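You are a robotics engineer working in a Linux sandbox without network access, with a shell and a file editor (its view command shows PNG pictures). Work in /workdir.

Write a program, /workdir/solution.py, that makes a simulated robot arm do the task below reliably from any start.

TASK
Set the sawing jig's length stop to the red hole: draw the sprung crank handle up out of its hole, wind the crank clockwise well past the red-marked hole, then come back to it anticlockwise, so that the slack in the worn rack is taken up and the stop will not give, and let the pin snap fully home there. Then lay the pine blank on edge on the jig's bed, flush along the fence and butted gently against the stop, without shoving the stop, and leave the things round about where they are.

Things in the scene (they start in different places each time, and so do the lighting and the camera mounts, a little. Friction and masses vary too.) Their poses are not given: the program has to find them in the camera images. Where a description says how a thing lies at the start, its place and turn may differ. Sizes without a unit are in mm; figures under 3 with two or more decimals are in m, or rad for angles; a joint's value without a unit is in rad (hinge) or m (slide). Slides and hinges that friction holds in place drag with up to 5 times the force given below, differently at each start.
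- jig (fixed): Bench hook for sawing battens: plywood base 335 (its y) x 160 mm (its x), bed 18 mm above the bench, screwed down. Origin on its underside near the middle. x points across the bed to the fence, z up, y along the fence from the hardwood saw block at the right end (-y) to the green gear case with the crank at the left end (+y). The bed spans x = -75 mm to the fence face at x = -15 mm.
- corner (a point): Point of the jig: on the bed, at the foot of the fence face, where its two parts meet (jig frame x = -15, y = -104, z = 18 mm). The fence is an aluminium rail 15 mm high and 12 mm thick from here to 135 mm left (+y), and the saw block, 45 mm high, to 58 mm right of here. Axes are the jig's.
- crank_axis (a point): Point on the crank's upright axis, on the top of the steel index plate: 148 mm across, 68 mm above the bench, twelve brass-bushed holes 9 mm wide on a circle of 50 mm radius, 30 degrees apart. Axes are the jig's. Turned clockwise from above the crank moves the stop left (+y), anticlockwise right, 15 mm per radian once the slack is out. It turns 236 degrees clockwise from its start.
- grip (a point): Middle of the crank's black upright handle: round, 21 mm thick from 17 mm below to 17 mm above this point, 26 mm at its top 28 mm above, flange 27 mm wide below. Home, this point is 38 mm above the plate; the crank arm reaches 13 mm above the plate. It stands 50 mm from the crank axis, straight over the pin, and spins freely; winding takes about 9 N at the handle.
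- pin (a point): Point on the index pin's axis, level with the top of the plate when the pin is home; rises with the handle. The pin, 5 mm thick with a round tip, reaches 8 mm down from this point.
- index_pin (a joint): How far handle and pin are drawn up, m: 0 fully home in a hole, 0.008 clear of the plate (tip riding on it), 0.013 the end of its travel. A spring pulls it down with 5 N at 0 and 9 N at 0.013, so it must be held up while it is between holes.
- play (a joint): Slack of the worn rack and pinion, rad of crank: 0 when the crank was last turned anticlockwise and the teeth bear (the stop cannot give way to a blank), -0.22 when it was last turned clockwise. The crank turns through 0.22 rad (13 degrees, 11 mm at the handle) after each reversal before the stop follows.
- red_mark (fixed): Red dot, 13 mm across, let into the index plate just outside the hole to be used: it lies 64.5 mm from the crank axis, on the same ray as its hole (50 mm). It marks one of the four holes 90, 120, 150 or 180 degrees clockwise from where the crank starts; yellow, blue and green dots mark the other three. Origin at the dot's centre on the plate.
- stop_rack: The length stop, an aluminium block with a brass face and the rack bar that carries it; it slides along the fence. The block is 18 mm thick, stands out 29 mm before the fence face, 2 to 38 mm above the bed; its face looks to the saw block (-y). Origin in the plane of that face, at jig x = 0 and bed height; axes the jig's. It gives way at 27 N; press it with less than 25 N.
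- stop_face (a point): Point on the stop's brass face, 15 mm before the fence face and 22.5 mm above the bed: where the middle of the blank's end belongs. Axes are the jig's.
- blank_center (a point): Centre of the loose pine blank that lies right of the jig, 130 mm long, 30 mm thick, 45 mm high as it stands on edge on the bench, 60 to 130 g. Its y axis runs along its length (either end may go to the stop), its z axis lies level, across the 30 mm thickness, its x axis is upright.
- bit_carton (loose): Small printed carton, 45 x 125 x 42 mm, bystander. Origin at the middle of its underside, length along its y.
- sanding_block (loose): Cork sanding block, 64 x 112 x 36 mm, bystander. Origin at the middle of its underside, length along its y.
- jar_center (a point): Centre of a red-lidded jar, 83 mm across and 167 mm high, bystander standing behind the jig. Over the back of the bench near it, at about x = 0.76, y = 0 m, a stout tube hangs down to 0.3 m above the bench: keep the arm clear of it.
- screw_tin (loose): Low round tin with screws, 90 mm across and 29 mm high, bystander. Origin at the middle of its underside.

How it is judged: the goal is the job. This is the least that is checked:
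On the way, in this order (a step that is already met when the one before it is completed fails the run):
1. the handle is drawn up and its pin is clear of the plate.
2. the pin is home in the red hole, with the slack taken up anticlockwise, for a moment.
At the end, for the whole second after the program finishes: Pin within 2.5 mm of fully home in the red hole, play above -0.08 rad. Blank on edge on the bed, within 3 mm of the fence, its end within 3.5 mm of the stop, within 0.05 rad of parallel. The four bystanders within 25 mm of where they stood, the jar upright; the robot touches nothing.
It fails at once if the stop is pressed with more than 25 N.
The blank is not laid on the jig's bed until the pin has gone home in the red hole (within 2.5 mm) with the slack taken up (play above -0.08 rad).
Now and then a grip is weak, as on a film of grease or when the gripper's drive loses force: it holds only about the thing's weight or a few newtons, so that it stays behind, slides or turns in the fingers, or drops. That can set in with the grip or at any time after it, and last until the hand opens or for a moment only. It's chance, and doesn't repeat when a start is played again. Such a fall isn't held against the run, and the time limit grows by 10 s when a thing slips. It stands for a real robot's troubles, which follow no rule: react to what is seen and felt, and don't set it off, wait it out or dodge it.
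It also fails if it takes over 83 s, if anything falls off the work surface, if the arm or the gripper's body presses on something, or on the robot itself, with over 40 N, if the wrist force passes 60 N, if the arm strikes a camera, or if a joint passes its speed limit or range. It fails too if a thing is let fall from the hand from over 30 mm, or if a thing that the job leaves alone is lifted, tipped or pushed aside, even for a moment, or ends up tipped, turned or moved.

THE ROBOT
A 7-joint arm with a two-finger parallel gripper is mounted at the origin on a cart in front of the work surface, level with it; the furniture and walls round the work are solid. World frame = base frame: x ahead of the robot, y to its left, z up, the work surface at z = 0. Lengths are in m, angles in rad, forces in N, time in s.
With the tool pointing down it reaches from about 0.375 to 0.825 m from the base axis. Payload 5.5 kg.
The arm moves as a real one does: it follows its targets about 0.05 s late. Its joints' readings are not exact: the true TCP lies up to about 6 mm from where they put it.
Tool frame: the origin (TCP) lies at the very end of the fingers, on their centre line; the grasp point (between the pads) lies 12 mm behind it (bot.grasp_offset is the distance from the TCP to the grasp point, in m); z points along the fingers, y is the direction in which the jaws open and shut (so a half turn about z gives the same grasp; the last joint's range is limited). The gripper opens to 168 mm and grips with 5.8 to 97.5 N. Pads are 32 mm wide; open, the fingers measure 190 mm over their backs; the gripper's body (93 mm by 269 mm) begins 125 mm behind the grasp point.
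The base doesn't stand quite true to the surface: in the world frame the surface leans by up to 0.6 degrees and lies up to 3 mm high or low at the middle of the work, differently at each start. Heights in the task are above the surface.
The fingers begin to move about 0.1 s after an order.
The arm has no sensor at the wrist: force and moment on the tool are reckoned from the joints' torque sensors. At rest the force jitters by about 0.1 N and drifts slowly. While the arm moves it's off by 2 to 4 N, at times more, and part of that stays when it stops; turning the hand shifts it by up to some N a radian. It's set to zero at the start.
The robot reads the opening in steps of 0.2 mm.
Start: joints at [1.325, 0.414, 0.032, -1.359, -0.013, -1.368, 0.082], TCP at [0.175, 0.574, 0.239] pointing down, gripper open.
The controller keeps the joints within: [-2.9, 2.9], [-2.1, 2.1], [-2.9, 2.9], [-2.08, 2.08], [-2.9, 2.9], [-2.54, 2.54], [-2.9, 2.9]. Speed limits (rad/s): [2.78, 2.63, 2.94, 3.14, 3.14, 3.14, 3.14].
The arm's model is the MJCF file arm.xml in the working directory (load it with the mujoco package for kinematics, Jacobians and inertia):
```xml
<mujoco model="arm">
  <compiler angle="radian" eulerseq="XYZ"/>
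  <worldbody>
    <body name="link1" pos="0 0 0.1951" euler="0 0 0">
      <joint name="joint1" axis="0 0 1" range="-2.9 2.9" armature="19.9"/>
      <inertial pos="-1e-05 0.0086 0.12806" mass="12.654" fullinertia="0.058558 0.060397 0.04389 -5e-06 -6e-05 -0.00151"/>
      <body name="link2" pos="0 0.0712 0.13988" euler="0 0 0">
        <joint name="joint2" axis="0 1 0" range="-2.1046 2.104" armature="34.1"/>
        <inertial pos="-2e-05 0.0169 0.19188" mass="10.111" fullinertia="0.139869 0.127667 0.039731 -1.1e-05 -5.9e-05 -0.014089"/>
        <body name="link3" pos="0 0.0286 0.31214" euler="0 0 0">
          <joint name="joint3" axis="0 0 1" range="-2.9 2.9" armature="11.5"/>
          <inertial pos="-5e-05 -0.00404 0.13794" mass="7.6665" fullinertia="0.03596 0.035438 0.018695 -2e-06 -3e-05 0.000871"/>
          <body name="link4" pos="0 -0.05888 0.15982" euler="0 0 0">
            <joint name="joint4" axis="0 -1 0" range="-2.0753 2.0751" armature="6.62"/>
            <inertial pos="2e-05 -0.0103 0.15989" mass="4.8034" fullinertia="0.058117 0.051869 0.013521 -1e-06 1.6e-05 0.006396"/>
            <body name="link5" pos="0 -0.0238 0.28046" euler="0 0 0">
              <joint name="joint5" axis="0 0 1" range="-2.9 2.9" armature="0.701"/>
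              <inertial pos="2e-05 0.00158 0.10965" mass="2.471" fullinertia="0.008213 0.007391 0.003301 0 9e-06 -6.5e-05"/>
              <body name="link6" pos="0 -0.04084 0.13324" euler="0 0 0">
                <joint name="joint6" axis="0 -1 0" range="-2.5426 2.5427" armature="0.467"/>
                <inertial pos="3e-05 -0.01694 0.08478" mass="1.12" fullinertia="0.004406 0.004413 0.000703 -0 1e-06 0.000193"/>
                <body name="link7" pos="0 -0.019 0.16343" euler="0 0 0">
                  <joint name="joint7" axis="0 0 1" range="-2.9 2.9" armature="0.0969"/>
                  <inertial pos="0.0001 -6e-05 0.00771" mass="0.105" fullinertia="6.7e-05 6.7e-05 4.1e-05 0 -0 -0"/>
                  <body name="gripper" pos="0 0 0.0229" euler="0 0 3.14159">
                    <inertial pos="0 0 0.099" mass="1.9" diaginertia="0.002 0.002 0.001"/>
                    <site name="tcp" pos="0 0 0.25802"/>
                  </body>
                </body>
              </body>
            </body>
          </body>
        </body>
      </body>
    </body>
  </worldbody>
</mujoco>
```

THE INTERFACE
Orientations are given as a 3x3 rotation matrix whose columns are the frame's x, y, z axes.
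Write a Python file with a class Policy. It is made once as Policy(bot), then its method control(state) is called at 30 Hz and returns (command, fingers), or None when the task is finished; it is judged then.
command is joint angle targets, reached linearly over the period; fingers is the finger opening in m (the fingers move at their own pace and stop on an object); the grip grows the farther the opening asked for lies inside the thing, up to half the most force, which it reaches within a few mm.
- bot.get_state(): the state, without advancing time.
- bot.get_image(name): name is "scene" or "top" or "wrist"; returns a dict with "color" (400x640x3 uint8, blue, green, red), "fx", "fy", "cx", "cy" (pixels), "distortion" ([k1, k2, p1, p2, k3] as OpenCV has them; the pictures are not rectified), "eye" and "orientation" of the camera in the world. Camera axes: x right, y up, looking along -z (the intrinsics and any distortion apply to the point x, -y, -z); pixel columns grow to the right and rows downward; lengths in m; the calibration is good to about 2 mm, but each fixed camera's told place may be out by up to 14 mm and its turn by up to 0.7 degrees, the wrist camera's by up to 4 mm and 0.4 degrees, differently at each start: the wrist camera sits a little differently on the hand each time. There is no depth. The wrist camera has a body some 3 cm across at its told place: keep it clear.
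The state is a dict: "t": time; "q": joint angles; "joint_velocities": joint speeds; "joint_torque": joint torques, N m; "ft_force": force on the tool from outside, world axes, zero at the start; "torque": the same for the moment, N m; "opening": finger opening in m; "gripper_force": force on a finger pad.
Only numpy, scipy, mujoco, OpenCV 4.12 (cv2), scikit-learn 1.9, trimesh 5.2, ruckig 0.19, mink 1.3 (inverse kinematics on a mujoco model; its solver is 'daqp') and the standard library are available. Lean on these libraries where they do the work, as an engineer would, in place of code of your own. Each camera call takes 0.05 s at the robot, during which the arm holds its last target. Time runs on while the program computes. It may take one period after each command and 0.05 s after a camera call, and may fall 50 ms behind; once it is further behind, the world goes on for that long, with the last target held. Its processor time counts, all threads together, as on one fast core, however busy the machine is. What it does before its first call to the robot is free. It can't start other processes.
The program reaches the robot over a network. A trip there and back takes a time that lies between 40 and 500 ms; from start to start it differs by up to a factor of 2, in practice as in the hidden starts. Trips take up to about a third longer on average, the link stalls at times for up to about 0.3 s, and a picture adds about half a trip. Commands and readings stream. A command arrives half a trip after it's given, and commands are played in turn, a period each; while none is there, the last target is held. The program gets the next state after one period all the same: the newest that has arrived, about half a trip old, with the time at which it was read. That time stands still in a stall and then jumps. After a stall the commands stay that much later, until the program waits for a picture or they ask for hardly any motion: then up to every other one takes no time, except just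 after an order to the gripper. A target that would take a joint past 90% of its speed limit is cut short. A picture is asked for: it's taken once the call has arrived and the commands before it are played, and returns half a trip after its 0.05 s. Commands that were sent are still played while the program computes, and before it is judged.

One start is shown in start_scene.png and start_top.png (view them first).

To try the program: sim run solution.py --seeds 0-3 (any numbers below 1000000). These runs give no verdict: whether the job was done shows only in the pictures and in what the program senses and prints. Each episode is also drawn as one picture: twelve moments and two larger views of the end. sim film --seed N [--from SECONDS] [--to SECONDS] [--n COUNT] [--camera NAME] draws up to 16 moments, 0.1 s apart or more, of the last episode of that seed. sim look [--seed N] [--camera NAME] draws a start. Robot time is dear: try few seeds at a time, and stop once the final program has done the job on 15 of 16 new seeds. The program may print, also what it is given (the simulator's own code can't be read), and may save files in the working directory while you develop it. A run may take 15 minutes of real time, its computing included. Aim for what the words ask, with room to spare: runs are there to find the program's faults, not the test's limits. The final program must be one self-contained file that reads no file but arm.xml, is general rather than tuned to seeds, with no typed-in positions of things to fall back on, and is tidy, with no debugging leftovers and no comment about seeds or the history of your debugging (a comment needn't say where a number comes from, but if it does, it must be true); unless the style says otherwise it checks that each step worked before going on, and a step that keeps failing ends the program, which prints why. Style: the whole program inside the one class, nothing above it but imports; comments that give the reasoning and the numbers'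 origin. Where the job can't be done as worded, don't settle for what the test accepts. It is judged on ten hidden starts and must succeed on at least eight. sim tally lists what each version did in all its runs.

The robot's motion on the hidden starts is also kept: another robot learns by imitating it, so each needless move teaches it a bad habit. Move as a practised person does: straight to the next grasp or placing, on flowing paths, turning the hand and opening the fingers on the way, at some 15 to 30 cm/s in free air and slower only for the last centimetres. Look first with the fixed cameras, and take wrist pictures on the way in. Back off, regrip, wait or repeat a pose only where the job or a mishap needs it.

```bash
cd /workdir; ls -la; cat arm.xml | head -5; sim --help; nproc
```

View /workdir/start_scene.png

View /workdir/start_top.png

```text
total 872
drwxr-xr-x  3 agent agent   4096 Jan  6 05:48 .
drwxr-xr-x 23 root  root    4096 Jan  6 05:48 ..
-rw-r--r--  1 agent agent   2422 Jan  1  1970 arm.xml
drwxr-xr-x  2 agent agent   4096 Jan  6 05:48 pics
-rw-r--r--  1 agent agent 512852 Jan  1  1970 start_scene.png
-rw-r--r--  1 agent agent 357072 Jan  1  1970 start_top.png
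<mujoco model="arm">
  <compiler angle="radian" eulerseq="XYZ"/>
  <worldbody>
    <body name="link1" pos="0 0 0.1951" euler="0 0 0">
      <joint name="joint1" axis="0 0 1" range="-2.9 2.9" armature="19.9"/>
usage: sim [-h] {run,look,film,tally} ...

positional arguments:
  {run,look,film,tally}

options:
  -h, --help            show this help message and exit
4
```

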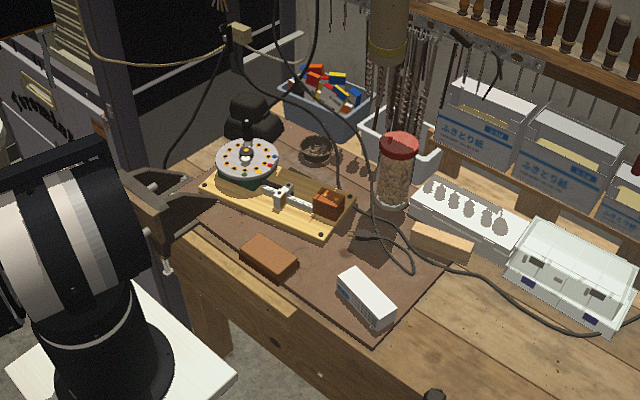

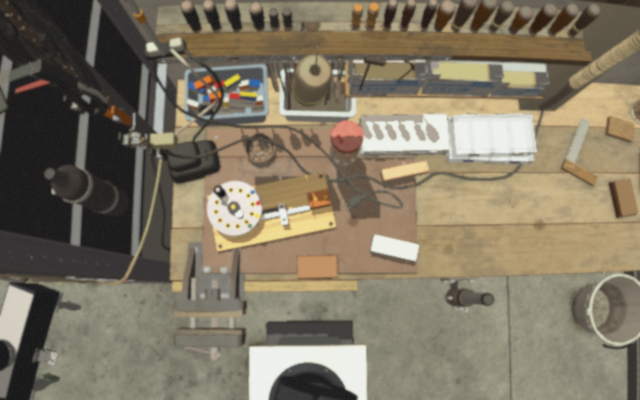

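```bash
cd /workdir; for c in run look film tally; do sim $c --help; done; ls pics; python -c "import sys;print(sys.version)"; sim look --seed 1; sim look --seed 1 --camera wrist; ls pics
```

```text
usage: sim run [-h] [--seeds SEEDS] [--film] program

positional arguments:
  program

options:
  -h, --help     show this help message and exit
  --seeds SEEDS
  --film
usage: sim look [-h] [--seed SEED] [--camera CAMERA]

options:
  -h, --help       show this help message and exit
  --seed SEED
  --camera CAMERA
usage: sim film [-h] [--seed SEED] [--from START] [--to STOP] [--n N]
                [--camera CAMERA]

options:
  -h, --help       show this help message and exit
  --seed SEED
  --from START
  --to STOP
  --n N
  --camera CAMERA
usage: sim tally [-h] [program]

positional arguments:
  program

options:
  -h, --help  show this help message and exit
3.13.15 (main, Aug  5 2026, 12:25:43) [GCC 15.3.0]
picture: /workdir/pics/look_1.png
picture: /workdir/pics/look_2.png
look_1.png
look_2.png
```

View /workdir/pics/look_1.png

View /workdir/pics/look_2.png

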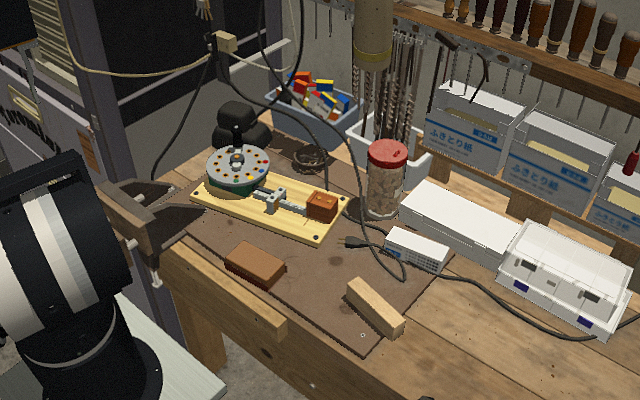

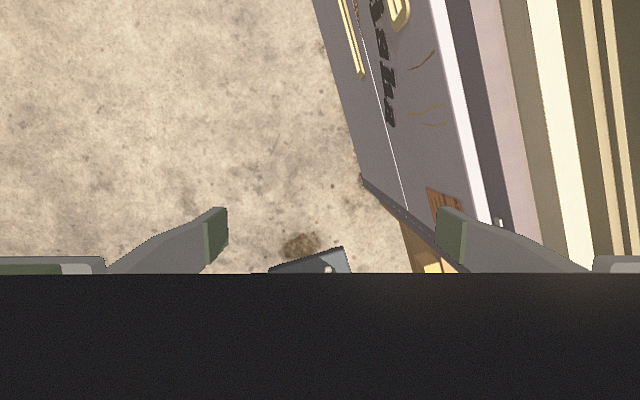

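```bash
cd /workdir; mkdir -p data; cat > probe0.py <<'E'
import numpy as np, pickle, os, time
class Policy:
    def __init__(s, bot):
        s.bot=bot; s.n=0
    def control(s, st):
        d={'st':st}
        for c in ('scene','top','wrist'):
            d[c]=s.bot.get_image(c); print(c, s.bot.get_state()['t'], {k:v for k,v in d[c].items() if k!='color'})
        print(st, s.bot.grasp_offset, [a for a in dir(s.bot) if a[0]!='_'])
        pickle.dump(d,open('data/start_%d.pkl'%time.time_ns(),'wb'))
        return None
E
sim run probe0.py --seeds 0-1; ls data pics
```

```bash
cd /workdir; for s in 2 3 4 5 6 7 8 9; do sim look --seed $s --camera top; done
```

```text
seed 0: ran (2.1 s)
  peaks (forces smoothed over 0.04 s; joint_speed as a share of its limit): {'wrist_N': 0.08, 'joint_speed': 0.0}
  printed:
    scene 0.1917 {'fx': 545.2010285490234, 'fy': 545.2010285490234, 'cx': 311.898667909266, 'cy': 190.67072815749967, 'distortion': array([-0.16547667,  0.        ,  0.        ,  0.        ,  0.        ]), 'eye': array([-0.12597674, -0.60146132,  0.8486616 ]), 'orientation': array([[ 0.62955208,  0.5322973 , -0.56597152],
           [-0.77611885,  0.39699046, -0.48993684],
           [-0.03610676,  0.74770192,  0.66305214]])}
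    top 0.4583 {'fx': 512.0752070989839, 'fy': 512.0752070989839, 'cx': 320.01010096151174, 'cy': 205.8161052331679, 'distortion': array([-0.16864497,  0.        ,  0.        ,  0.        ,  0.        ]), 'eye': array([ 0.34040289, -0.01621069,  1.39212142]), 'orientation': array([[-0.00307475,  0.98722583, -0.15929755],
           [-0.99998731, -0.00367118, -0.00344999],
           [-0.00399073,  0.15928492,  0.98722459]])}
    wrist 0.7083 {'fx': 303.26903118671436, 'fy': 303.26903118671436, 'cx': 318.2702049972591, 'cy': 197.05476994044136, 'distortion': array([0.0135706, 0.       , 0.       , 0.       , 0.       ]), 'eye': array([0.18179378, 0.64304657, 0.47655776]), 'orientation': array([[ 9.56493221e-01,  2.86581322e-01,  5.46979295e-02],
           [-2.91754362e-01,  9.39319825e-01,  1.80437408e-01],
           [ 3.31141382e-04, -1.88545518e-01,  9.82064396e-01]])}
    {'t': 0.0, 'q': array([ 1.32448011,  0.4145528 ,  0.03218983, -1.35974282, -0.0131227 ,
           -1.36844819,  0.08153826]), 'joint_velocities': array([-0.00145657, -0.00064678, -0.00114898,  0.00024594,  0.00065733,
            0.00157491,  0.00036502]), 'joint_torque': array([-5.13919218e-02, -8.96904536e+01, -3.71913202e+00,  3.52585761e+01,
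           -1.79736975e+00, -5.46707635e-02,  2.65503767e-02]), 'ft_force': array([0., 0., 0.]), 'torque': array([-0.00235917, -0.001526  , -0.00354856]), 'gripper_force': 0.0, 'opening': 0.16766799999999998} 0.0115 ['MotionError', 'get_image', 'get_state', 'grasp_offset']
seed 1: ran (1.97 s)
  peaks (forces smoothed over 0.04 s; joint_speed as a share of its limit): {'wrist_N': 0.04, 'joint_speed': 0.0}
  printed:
    scene 0.1667 {'fx': 545.2010285490234, 'fy': 545.2010285490234, 'cx': 311.898667909266, 'cy': 190.67072815749967, 'distortion': array([-0.16547667,  0.        ,  0.        ,  0.        ,  0.        ]), 'eye': array([-0.09948102, -0.57554419,  0.84952356]), 'orientation': array([[ 0.64179205,  0.51295117, -0.57007373],
           [-0.76681196,  0.41943714, -0.48587232],
           [-0.01011869,  0.74896835,  0.66252851]])}
    top 0.3667 {'fx': 512.0752070989839, 'fy': 512.0752070989839, 'cx': 320.01010096151174, 'cy': 205.8161052331679, 'distortion': array([-0.16864497,  0.        ,  0.        ,  0.        ,  0.        ]), 'eye': array([ 0.34146294, -0.01537807,  1.38002181]), 'orientation': array([[-1.88612522e-02,  9.91637288e-01, -1.27670441e-01],
           [-9.99821997e-01, -1.87677561e-02,  1.93535847e-03],
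           [-4.76914078e-04,  1.27684219e-01,  9.91814757e-01]])}
    wrist 0.5833 {'fx': 303.26903118671436, 'fy': 303.26903118671436, 'cx': 318.2702049972591, 'cy': 197.05476994044136, 'distortion': array([0.0135706, 0.       , 0.       , 0.       , 0.       ]), 'eye': array([0.18180883, 0.64312608, 0.47617353]), 'orientation': array([[ 9.56495324e-01,  2.86547489e-01,  5.48382433e-02],
           [-2.91747439e-01,  9.39215595e-01,  1.80990324e-01],
           [ 3.57389526e-04, -1.89115316e-01,  9.81954821e-01]])}
    {'t': 0.0, 'q': array([ 1.32451009,  0.41457509,  0.03215795, -1.35976757, -0.01311403,
           -1.36838732,  0.08148972]), 'joint_velocities': array([-1.19230694e-03, -4.58987246e-05,  1.63017731e-03,  1.23096708e-03,
            8.52483201e-04,  1.44233986e-03,  6.76220530e-04]), 'joint_torque': array([-6.38018457e-01, -6.98286757e+01, -3.84430761e+00,  3.53910880e+01,
           -1.81450990e+00,  7.91133609e-04,  2.61137284e-02]), 'ft_force': array([0., 0., 0.]), 'torque': array([ 0.00350175, -0.00801185,  0.00237039]), 'gripper_force': 0.0, 'opening': 0.16766799999999998} 0.0115 ['MotionError', 'get_image', 'get_state', 'grasp_offset']
2 run
data:
start_1799214576167739077.pkl
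start_1799214578661810062.pkl

pics:
look_1.png
look_2.png
```

```text
picture: /workdir/pics/look_3.png
picture: /workdir/pics/look_4.png
picture: /workdir/pics/look_5.png
picture: /workdir/pics/look_6.png
picture: /workdir/pics/look_7.png
picture: /workdir/pics/look_8.png
picture: /workdir/pics/look_9.png
picture: /workdir/pics/look_10.png
```

```bash
cd /workdir; cat > mont.py <<'E'
import cv2,numpy as np
ims=[cv2.resize(cv2.imread(f'pics/look_{i}.png')[100:310,170:470],None,fx=2.2,fy=2.2,interpolation=cv2.INTER_CUBIC) for i in range(3,11)]
ims.append(cv2.resize(cv2.imread('start_top.png')[100:310,170:470],None,fx=2.2,fy=2.2,interpolation=cv2.INTER_CUBIC))
cv2.imwrite('pics/m.png',np.vstack([np.hstack(ims[i:i+3]) for i in (0,3,6)]))
cv2.imwrite('pics/m2.png',cv2.resize(cv2.imread('start_scene.png')[100:340,180:500],None,fx=5,fy=5,interpolation=cv2.INTER_CUBIC))
E
python mont.py
```

View /workdir/pics/m.png

View /workdir/pics/m2.png

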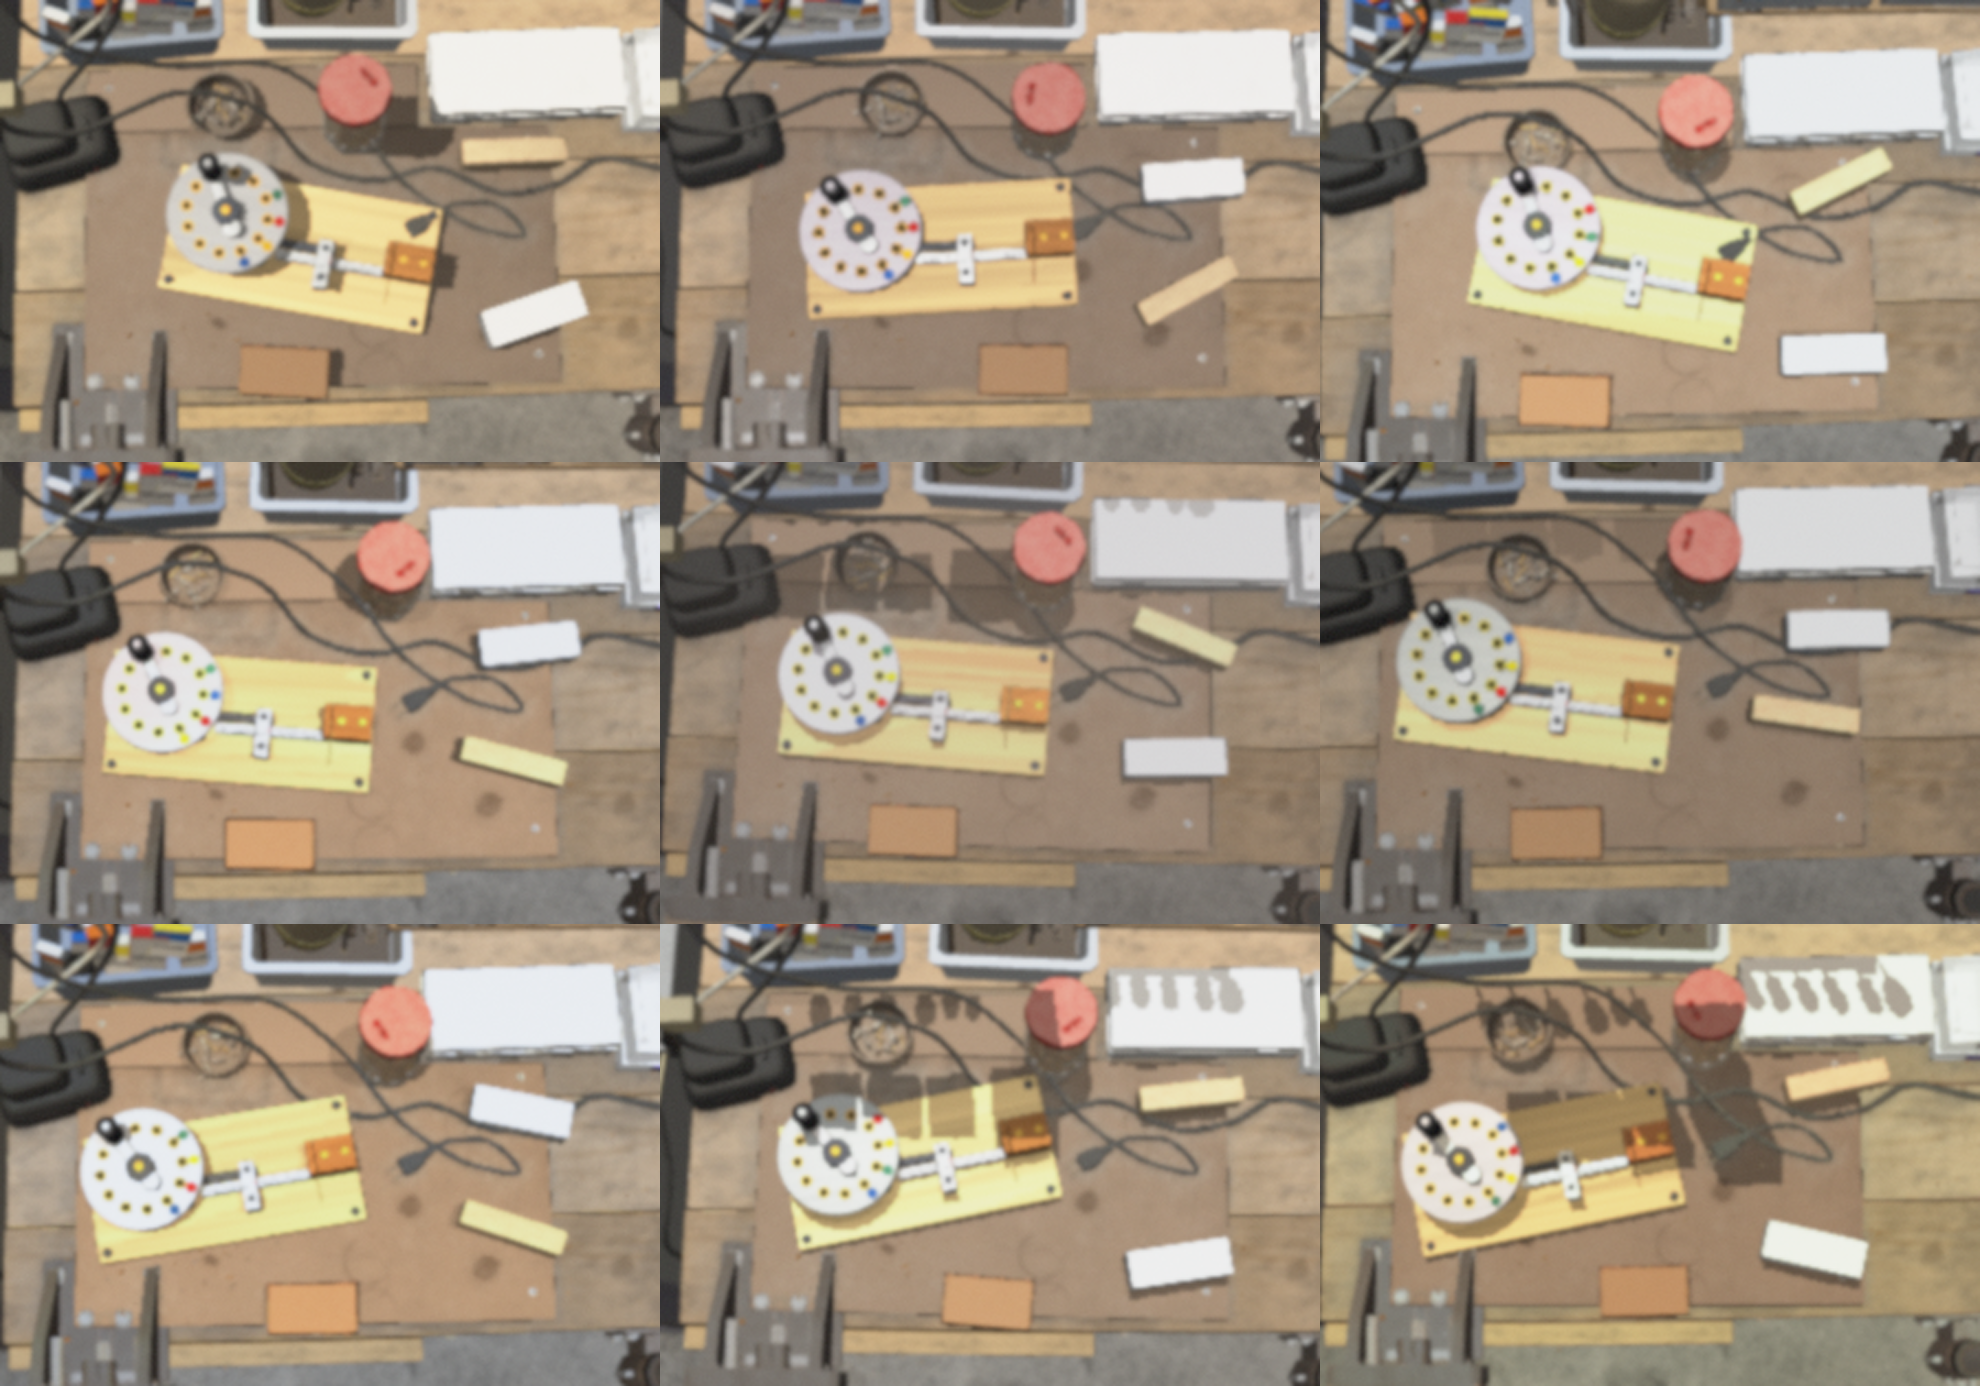

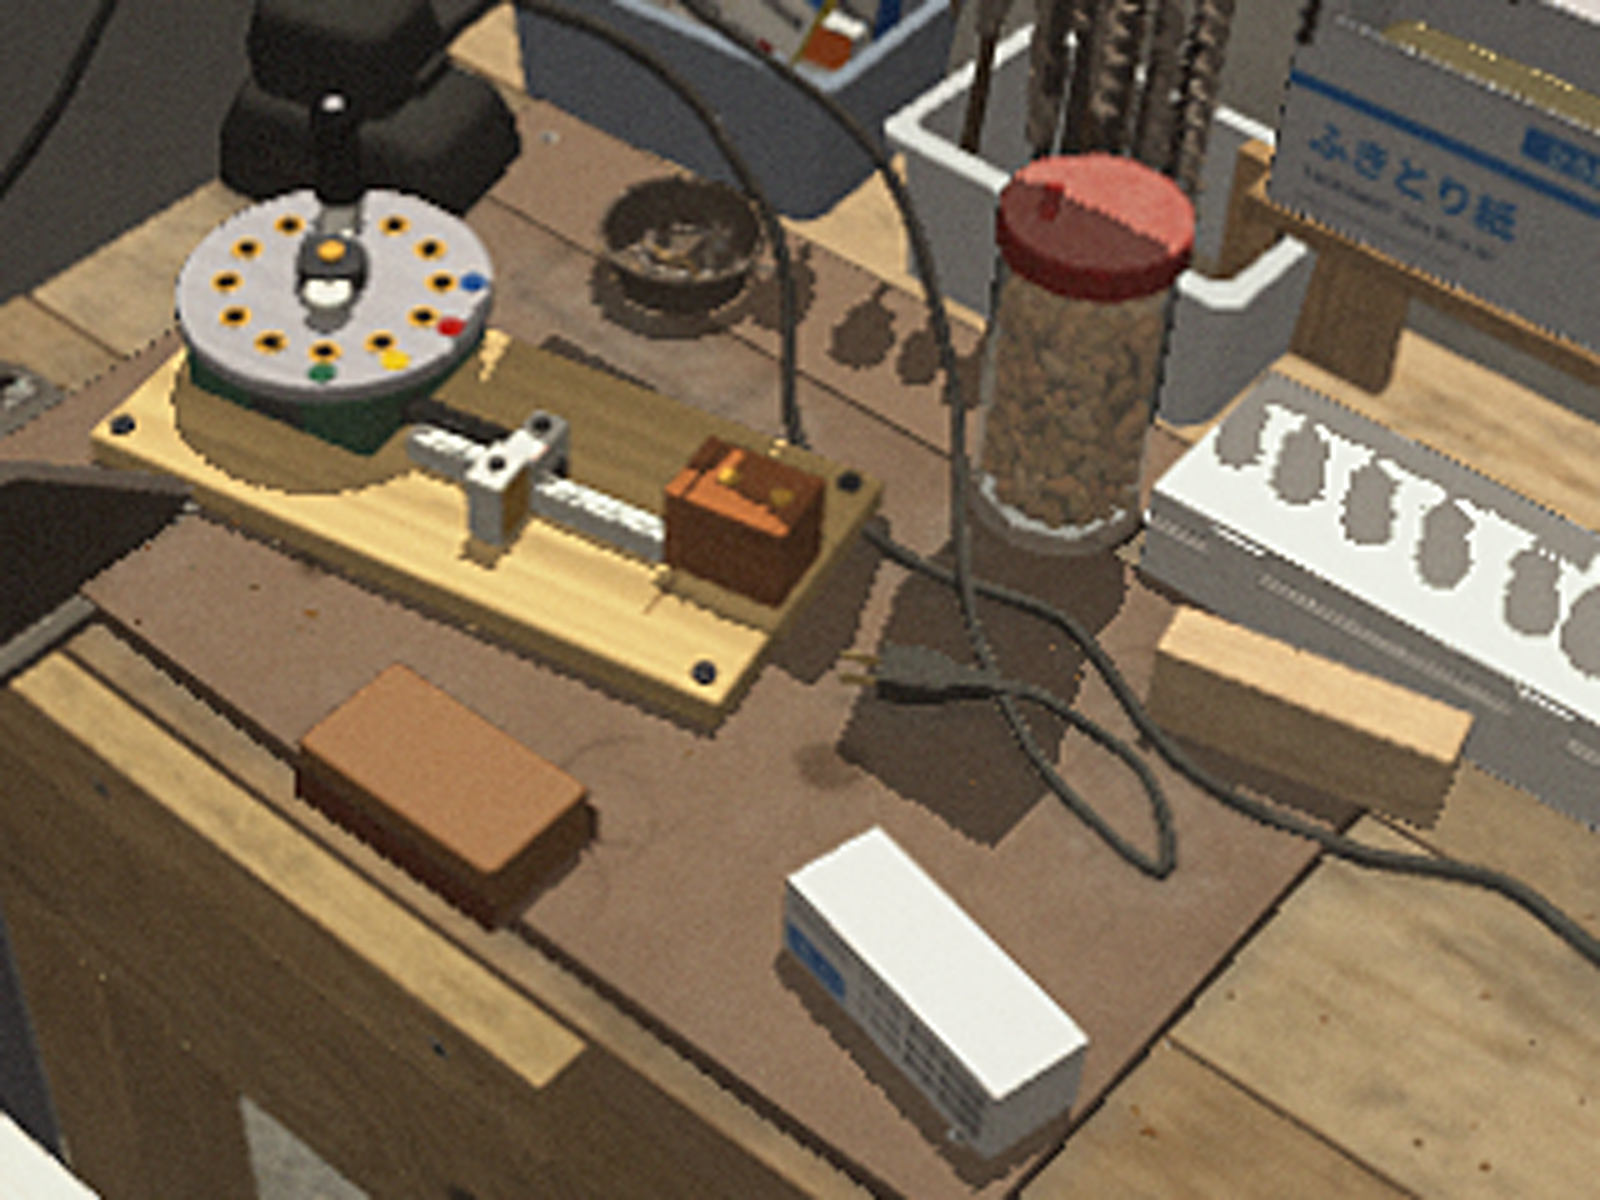

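```bash
cd /workdir; cat > u.py <<'E'
import numpy as np, cv2, pickle, glob, mujoco
np.set_printoptions(precision=4,suppress=True,linewidth=160)
m=mujoco.MjModel.from_xml_path('arm.xml'); d=mujoco.MjData(m)
def fk(q):
    d.qpos[:]=q; mujoco.mj_kinematics(m,d); return d.site_xpos[0].copy(), d.site_xmat[0].reshape(3,3).copy()
def proj(im,P):
    c=(np.asarray(P)-im['eye'])@im['orientation']
    x=c[...,0]/-c[...,2]; y=c[...,1]/c[...,2]
    k=1+im['distortion'][0]*(x*x+y*y)
    return np.stack([im['fx']*x*k+im['cx'],im['fy']*y*k+im['cy']],-1)
def rect(im,z,x0=.3,x1=.85,y0=-.45,y1=.35,s=.001):
    X,Y=np.meshgrid(np.arange(x1,x0,-s),np.arange(y1,y0,-s),indexing='ij')
    uv=proj(im,np.stack([X,Y,X*0+z],-1)).astype(np.float32)
    return cv2.remap(im['color'],uv[...,0],uv[...,1],cv2.INTER_CUBIC)
E
cat > a.py <<'E'
from u import *
o=[]
for f in sorted(glob.glob('data/start*')):
    D=pickle.load(open(f,'rb')); p,R=fk(D['st']['q']); w=D['wrist']
    print(p,R,R.T@(w['eye']-p),R.T@w['orientation'],sep='\n')
    o.append(np.hstack([rect(D['top'],.045),rect(D['scene'],.045)]))
    o2=cv2.resize(w['color'][170:300,150:500],None,fx=4,fy=4,interpolation=cv2.INTER_CUBIC)
cv2.imwrite('pics/m.png',np.vstack(o)); cv2.imwrite('pics/m2.png',o2)
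print([ (i,d.xpos[i]) for i in range(m.nbody)])
E
python a.py
```

View /workdir/pics/m.png

View /workdir/pics/m2.png

```text
[0.1748 0.5737 0.238 ]
[[ 0.2914  0.9566 -0.0003]
 [ 0.9566 -0.2914 -0.0009]
 [-0.0009 -0.     -1.    ]]
[ 0.0682 -0.0135 -0.2382]
[[-0.0004  0.9821  0.1882]
 [ 1.      0.0004 -0.0003]
 [-0.0004  0.1882 -0.9821]]
[0.1748 0.5737 0.238 ]
[[ 0.2914  0.9566 -0.0003]
 [ 0.9566 -0.2914 -0.0009]
 [-0.0009 -0.     -1.    ]]
[ 0.0682 -0.0135 -0.2386]
[[-0.0003  0.9822  0.1876]
 [ 1.      0.0004 -0.0003]
 [-0.0004  0.1876 -0.9822]]
[(0, array([0., 0., 0.])), (1, array([0.    , 0.    , 0.1951])), (2, array([-0.0691,  0.0174,  0.335 ])), (3, array([-0.0661,  0.1463,  0.6207])), (4, array([0.0071, 0.196 , 0.7662])), (5, array([0.0887, 0.4593, 0.7093])), (6, array([0.1563, 0.5781, 0.6824])), (7, array([0.1748, 0.574 , 0.5189])), (8, array([0.1748, 0.5739, 0.496 ]))]
```

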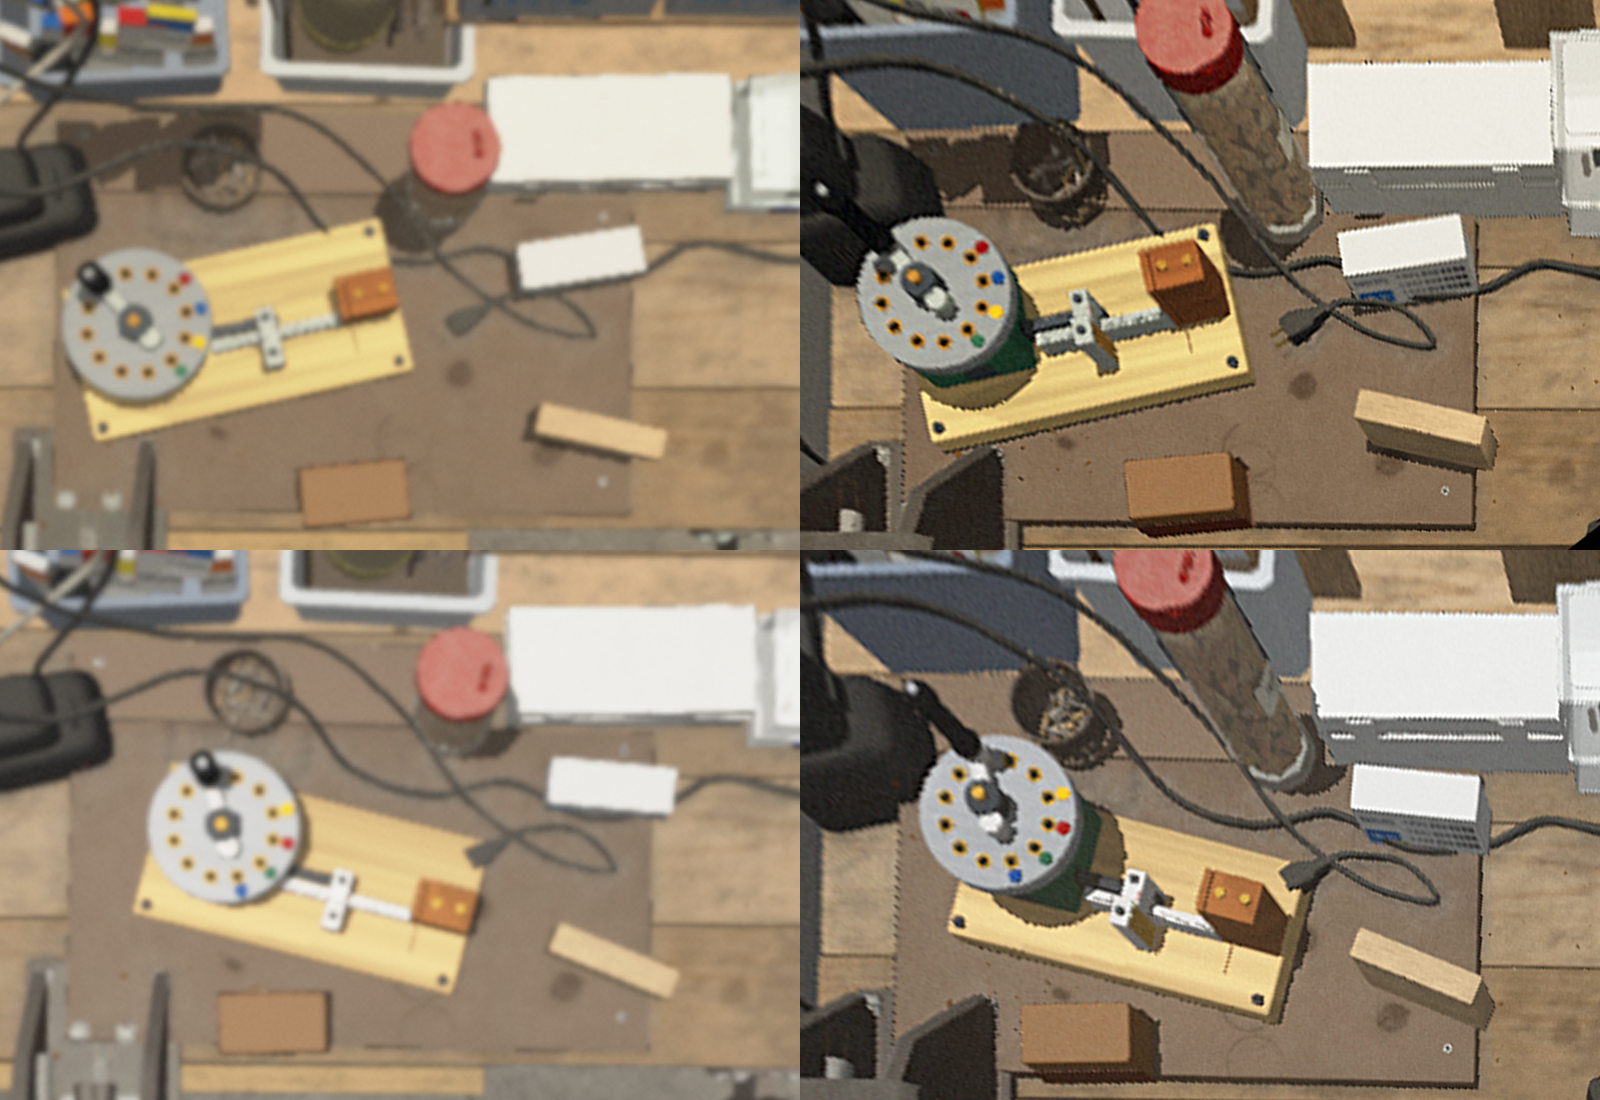

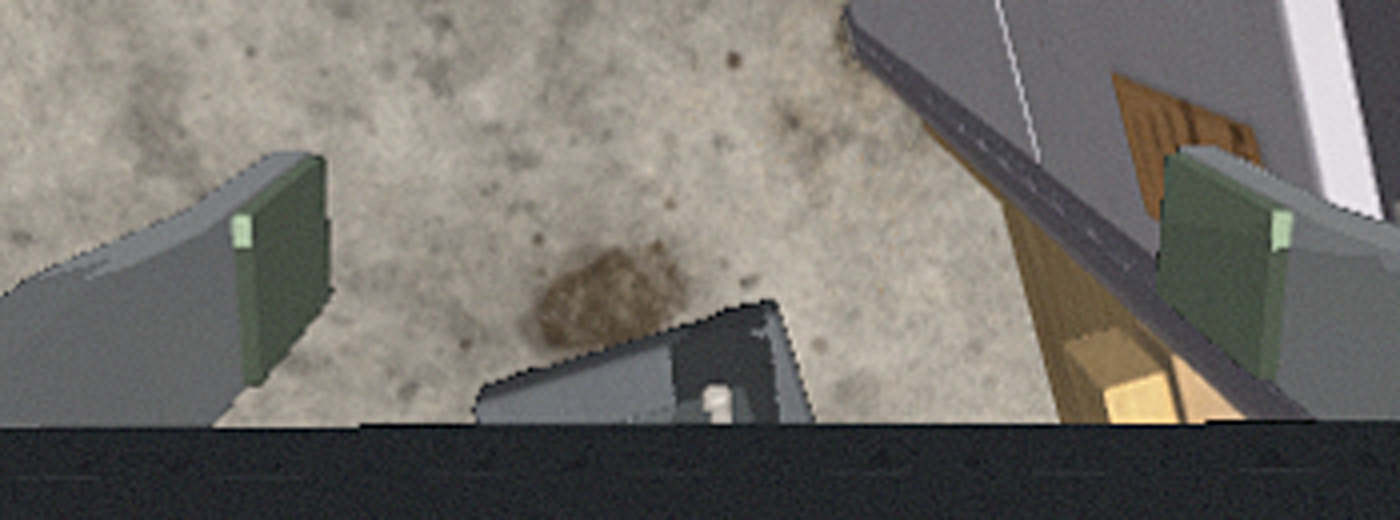

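```bash
cd /workdir; cat > a.py <<'E'
from u import *
D=pickle.load(open(sorted(glob.glob('data/start*'))[0],'rb'))
o=[]
for c in ('scene','top','wrist'):
    im=D[c]; I=(255*(im['color']/255.)**.6).astype(np.uint8); I=cv2.resize(I,None,fx=1.5,fy=1.5)
    for (x,y),col in (((.35,.42),(0,0,255)),((.40,.42),(0,255,0)),((.35,.47),(255,0,0)),((.35,.8),(255,255,0)),((.8,.42),(0,255,255))):
        for z in np.arange(-.8,.9 if c!='wrist' else .4,.1):
            u=proj(im,[x,y,z])*1.5
            if abs(u).max()<3000: cv2.circle(I,tuple(int(a) for a in u),4 if abs(z)<.01 else 2,col,-1)
    o.append(I)
cv2.imwrite('pics/m.png',np.vstack(o))
E
python a.py
```

View /workdir/pics/m.png

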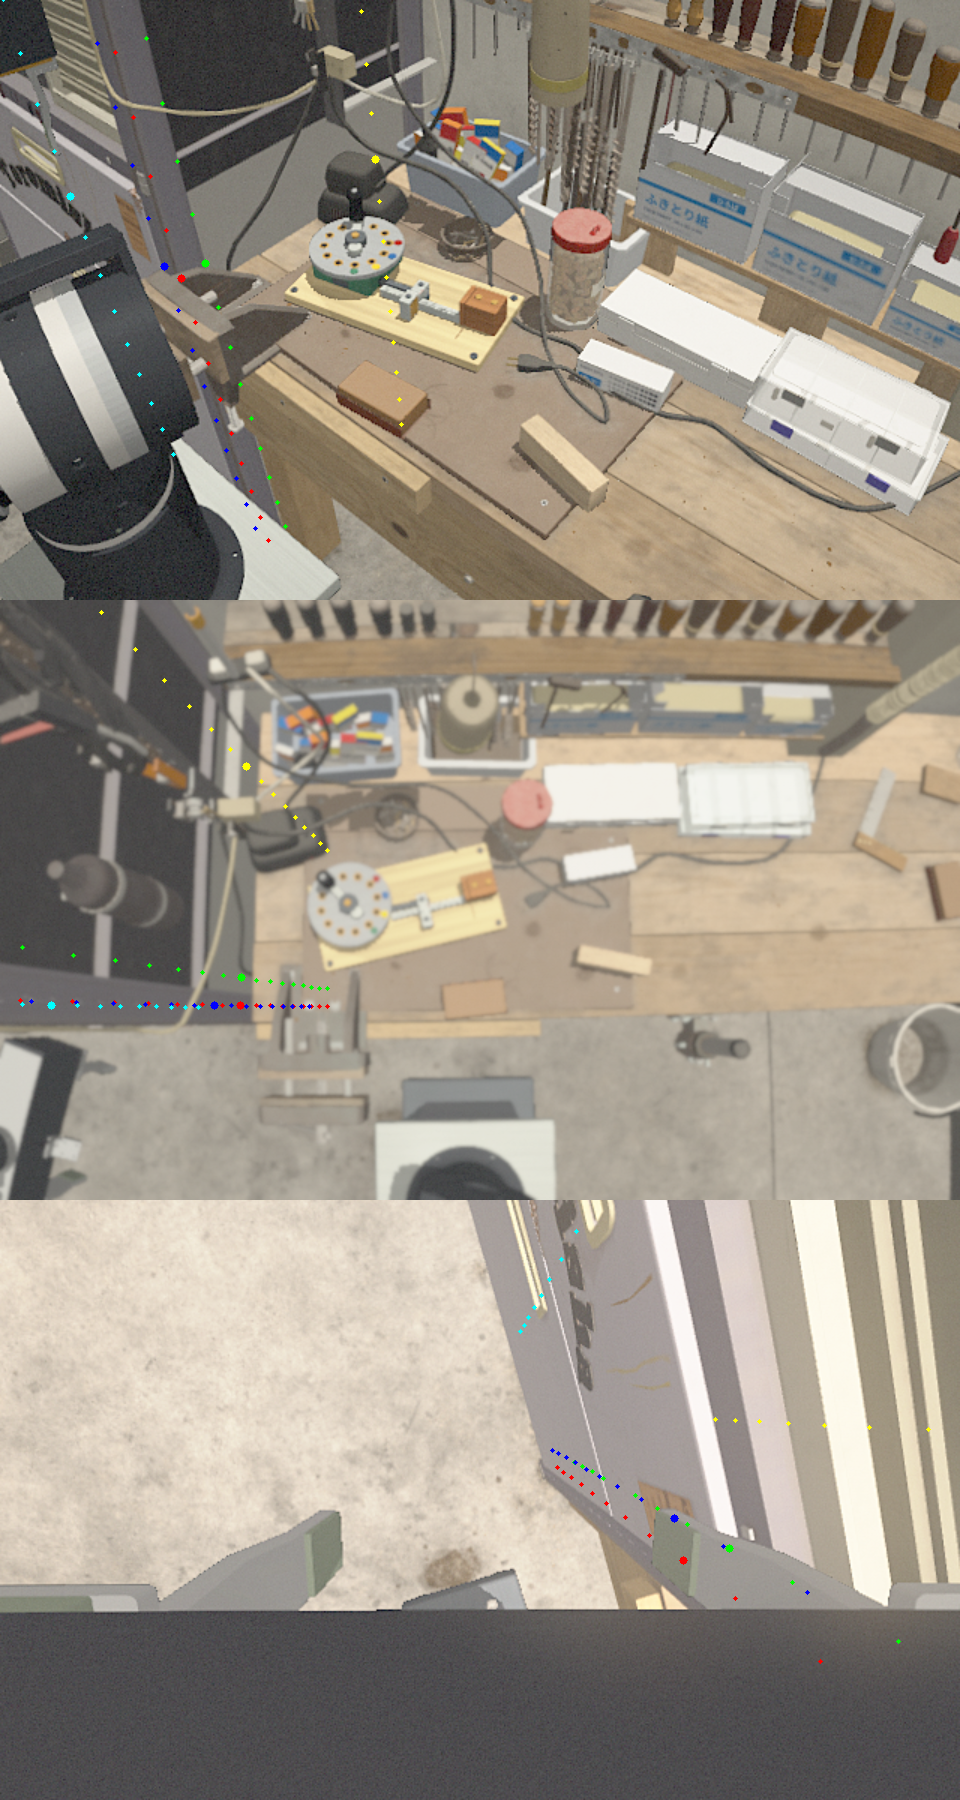

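```bash
cd /workdir; mkdir -p looks; for s in $(seq 2 9); do cp pics/look_$((s+1)).png looks/top_$s.png; done; for s in $(seq 10 41); do f=$(sim look --seed $s --camera top | awk '{print $2}'); mv $f looks/top_$s.png; done; cp start_top.png looks/top_999.png
cat > a.py <<'E'
from u import *
D=pickle.load(open(sorted(glob.glob('data/start*'))[0],'rb'))
from scipy.optimize import least_squares
def tri(a,b): 
    r=least_squares(lambda P:np.r_[proj(D['scene'],P)-np.array(a)/1.5,proj(D['top'],P)-(np.array(b)-[0,600])/1.5],[.5,.2,.1]); return r.x,r.fun
print('power',tri((338,60),(238,807)))
print('whitebox corners',tri((600,303),(545,820)),tri((636,270),(545,766)))
print('jar',tri((582,226),(526,803)))
print('black',tri((350,165),(280,835)))
print('tube',tri((560,95),(470,715)))
ims=[]
for s in range(10,42):
    im=dict(D['top']); im['color']=cv2.imread(f'looks/top_{s}.png'); ims.append(rect(im,.045,s=.002,x0=.33,x1=.78))
cv2.imwrite('pics/m.png',np.vstack([np.hstack(ims[i:i+4]) for i in range(0,32,4)]))
E
python a.py
```

View /workdir/pics/m.png

```text
power (array([0.6486, 0.3327, 0.2915]), array([-4.6298,  0.6377,  2.817 , -3.5266]))
whitebox corners (array([ 0.6829, -0.149 ,  0.0389]), array([-4.5142,  0.9217,  4.1002, -3.9039])) (array([ 0.7827, -0.1512,  0.0378]), array([-3.9653,  0.8567,  3.5665, -3.2342]))
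jar (array([ 0.6812, -0.1066,  0.1606]), array([-4.7065,  0.9811,  4.1025, -3.9316]))
black (array([0.6439, 0.3191, 0.1071]), array([-2.1751,  0.3138,  1.4139, -1.7762]))
tube (array([ 0.7724, -0.008 ,  0.2944]), array([ 0.0129, -0.0029, -0.0101,  0.0097]))
```

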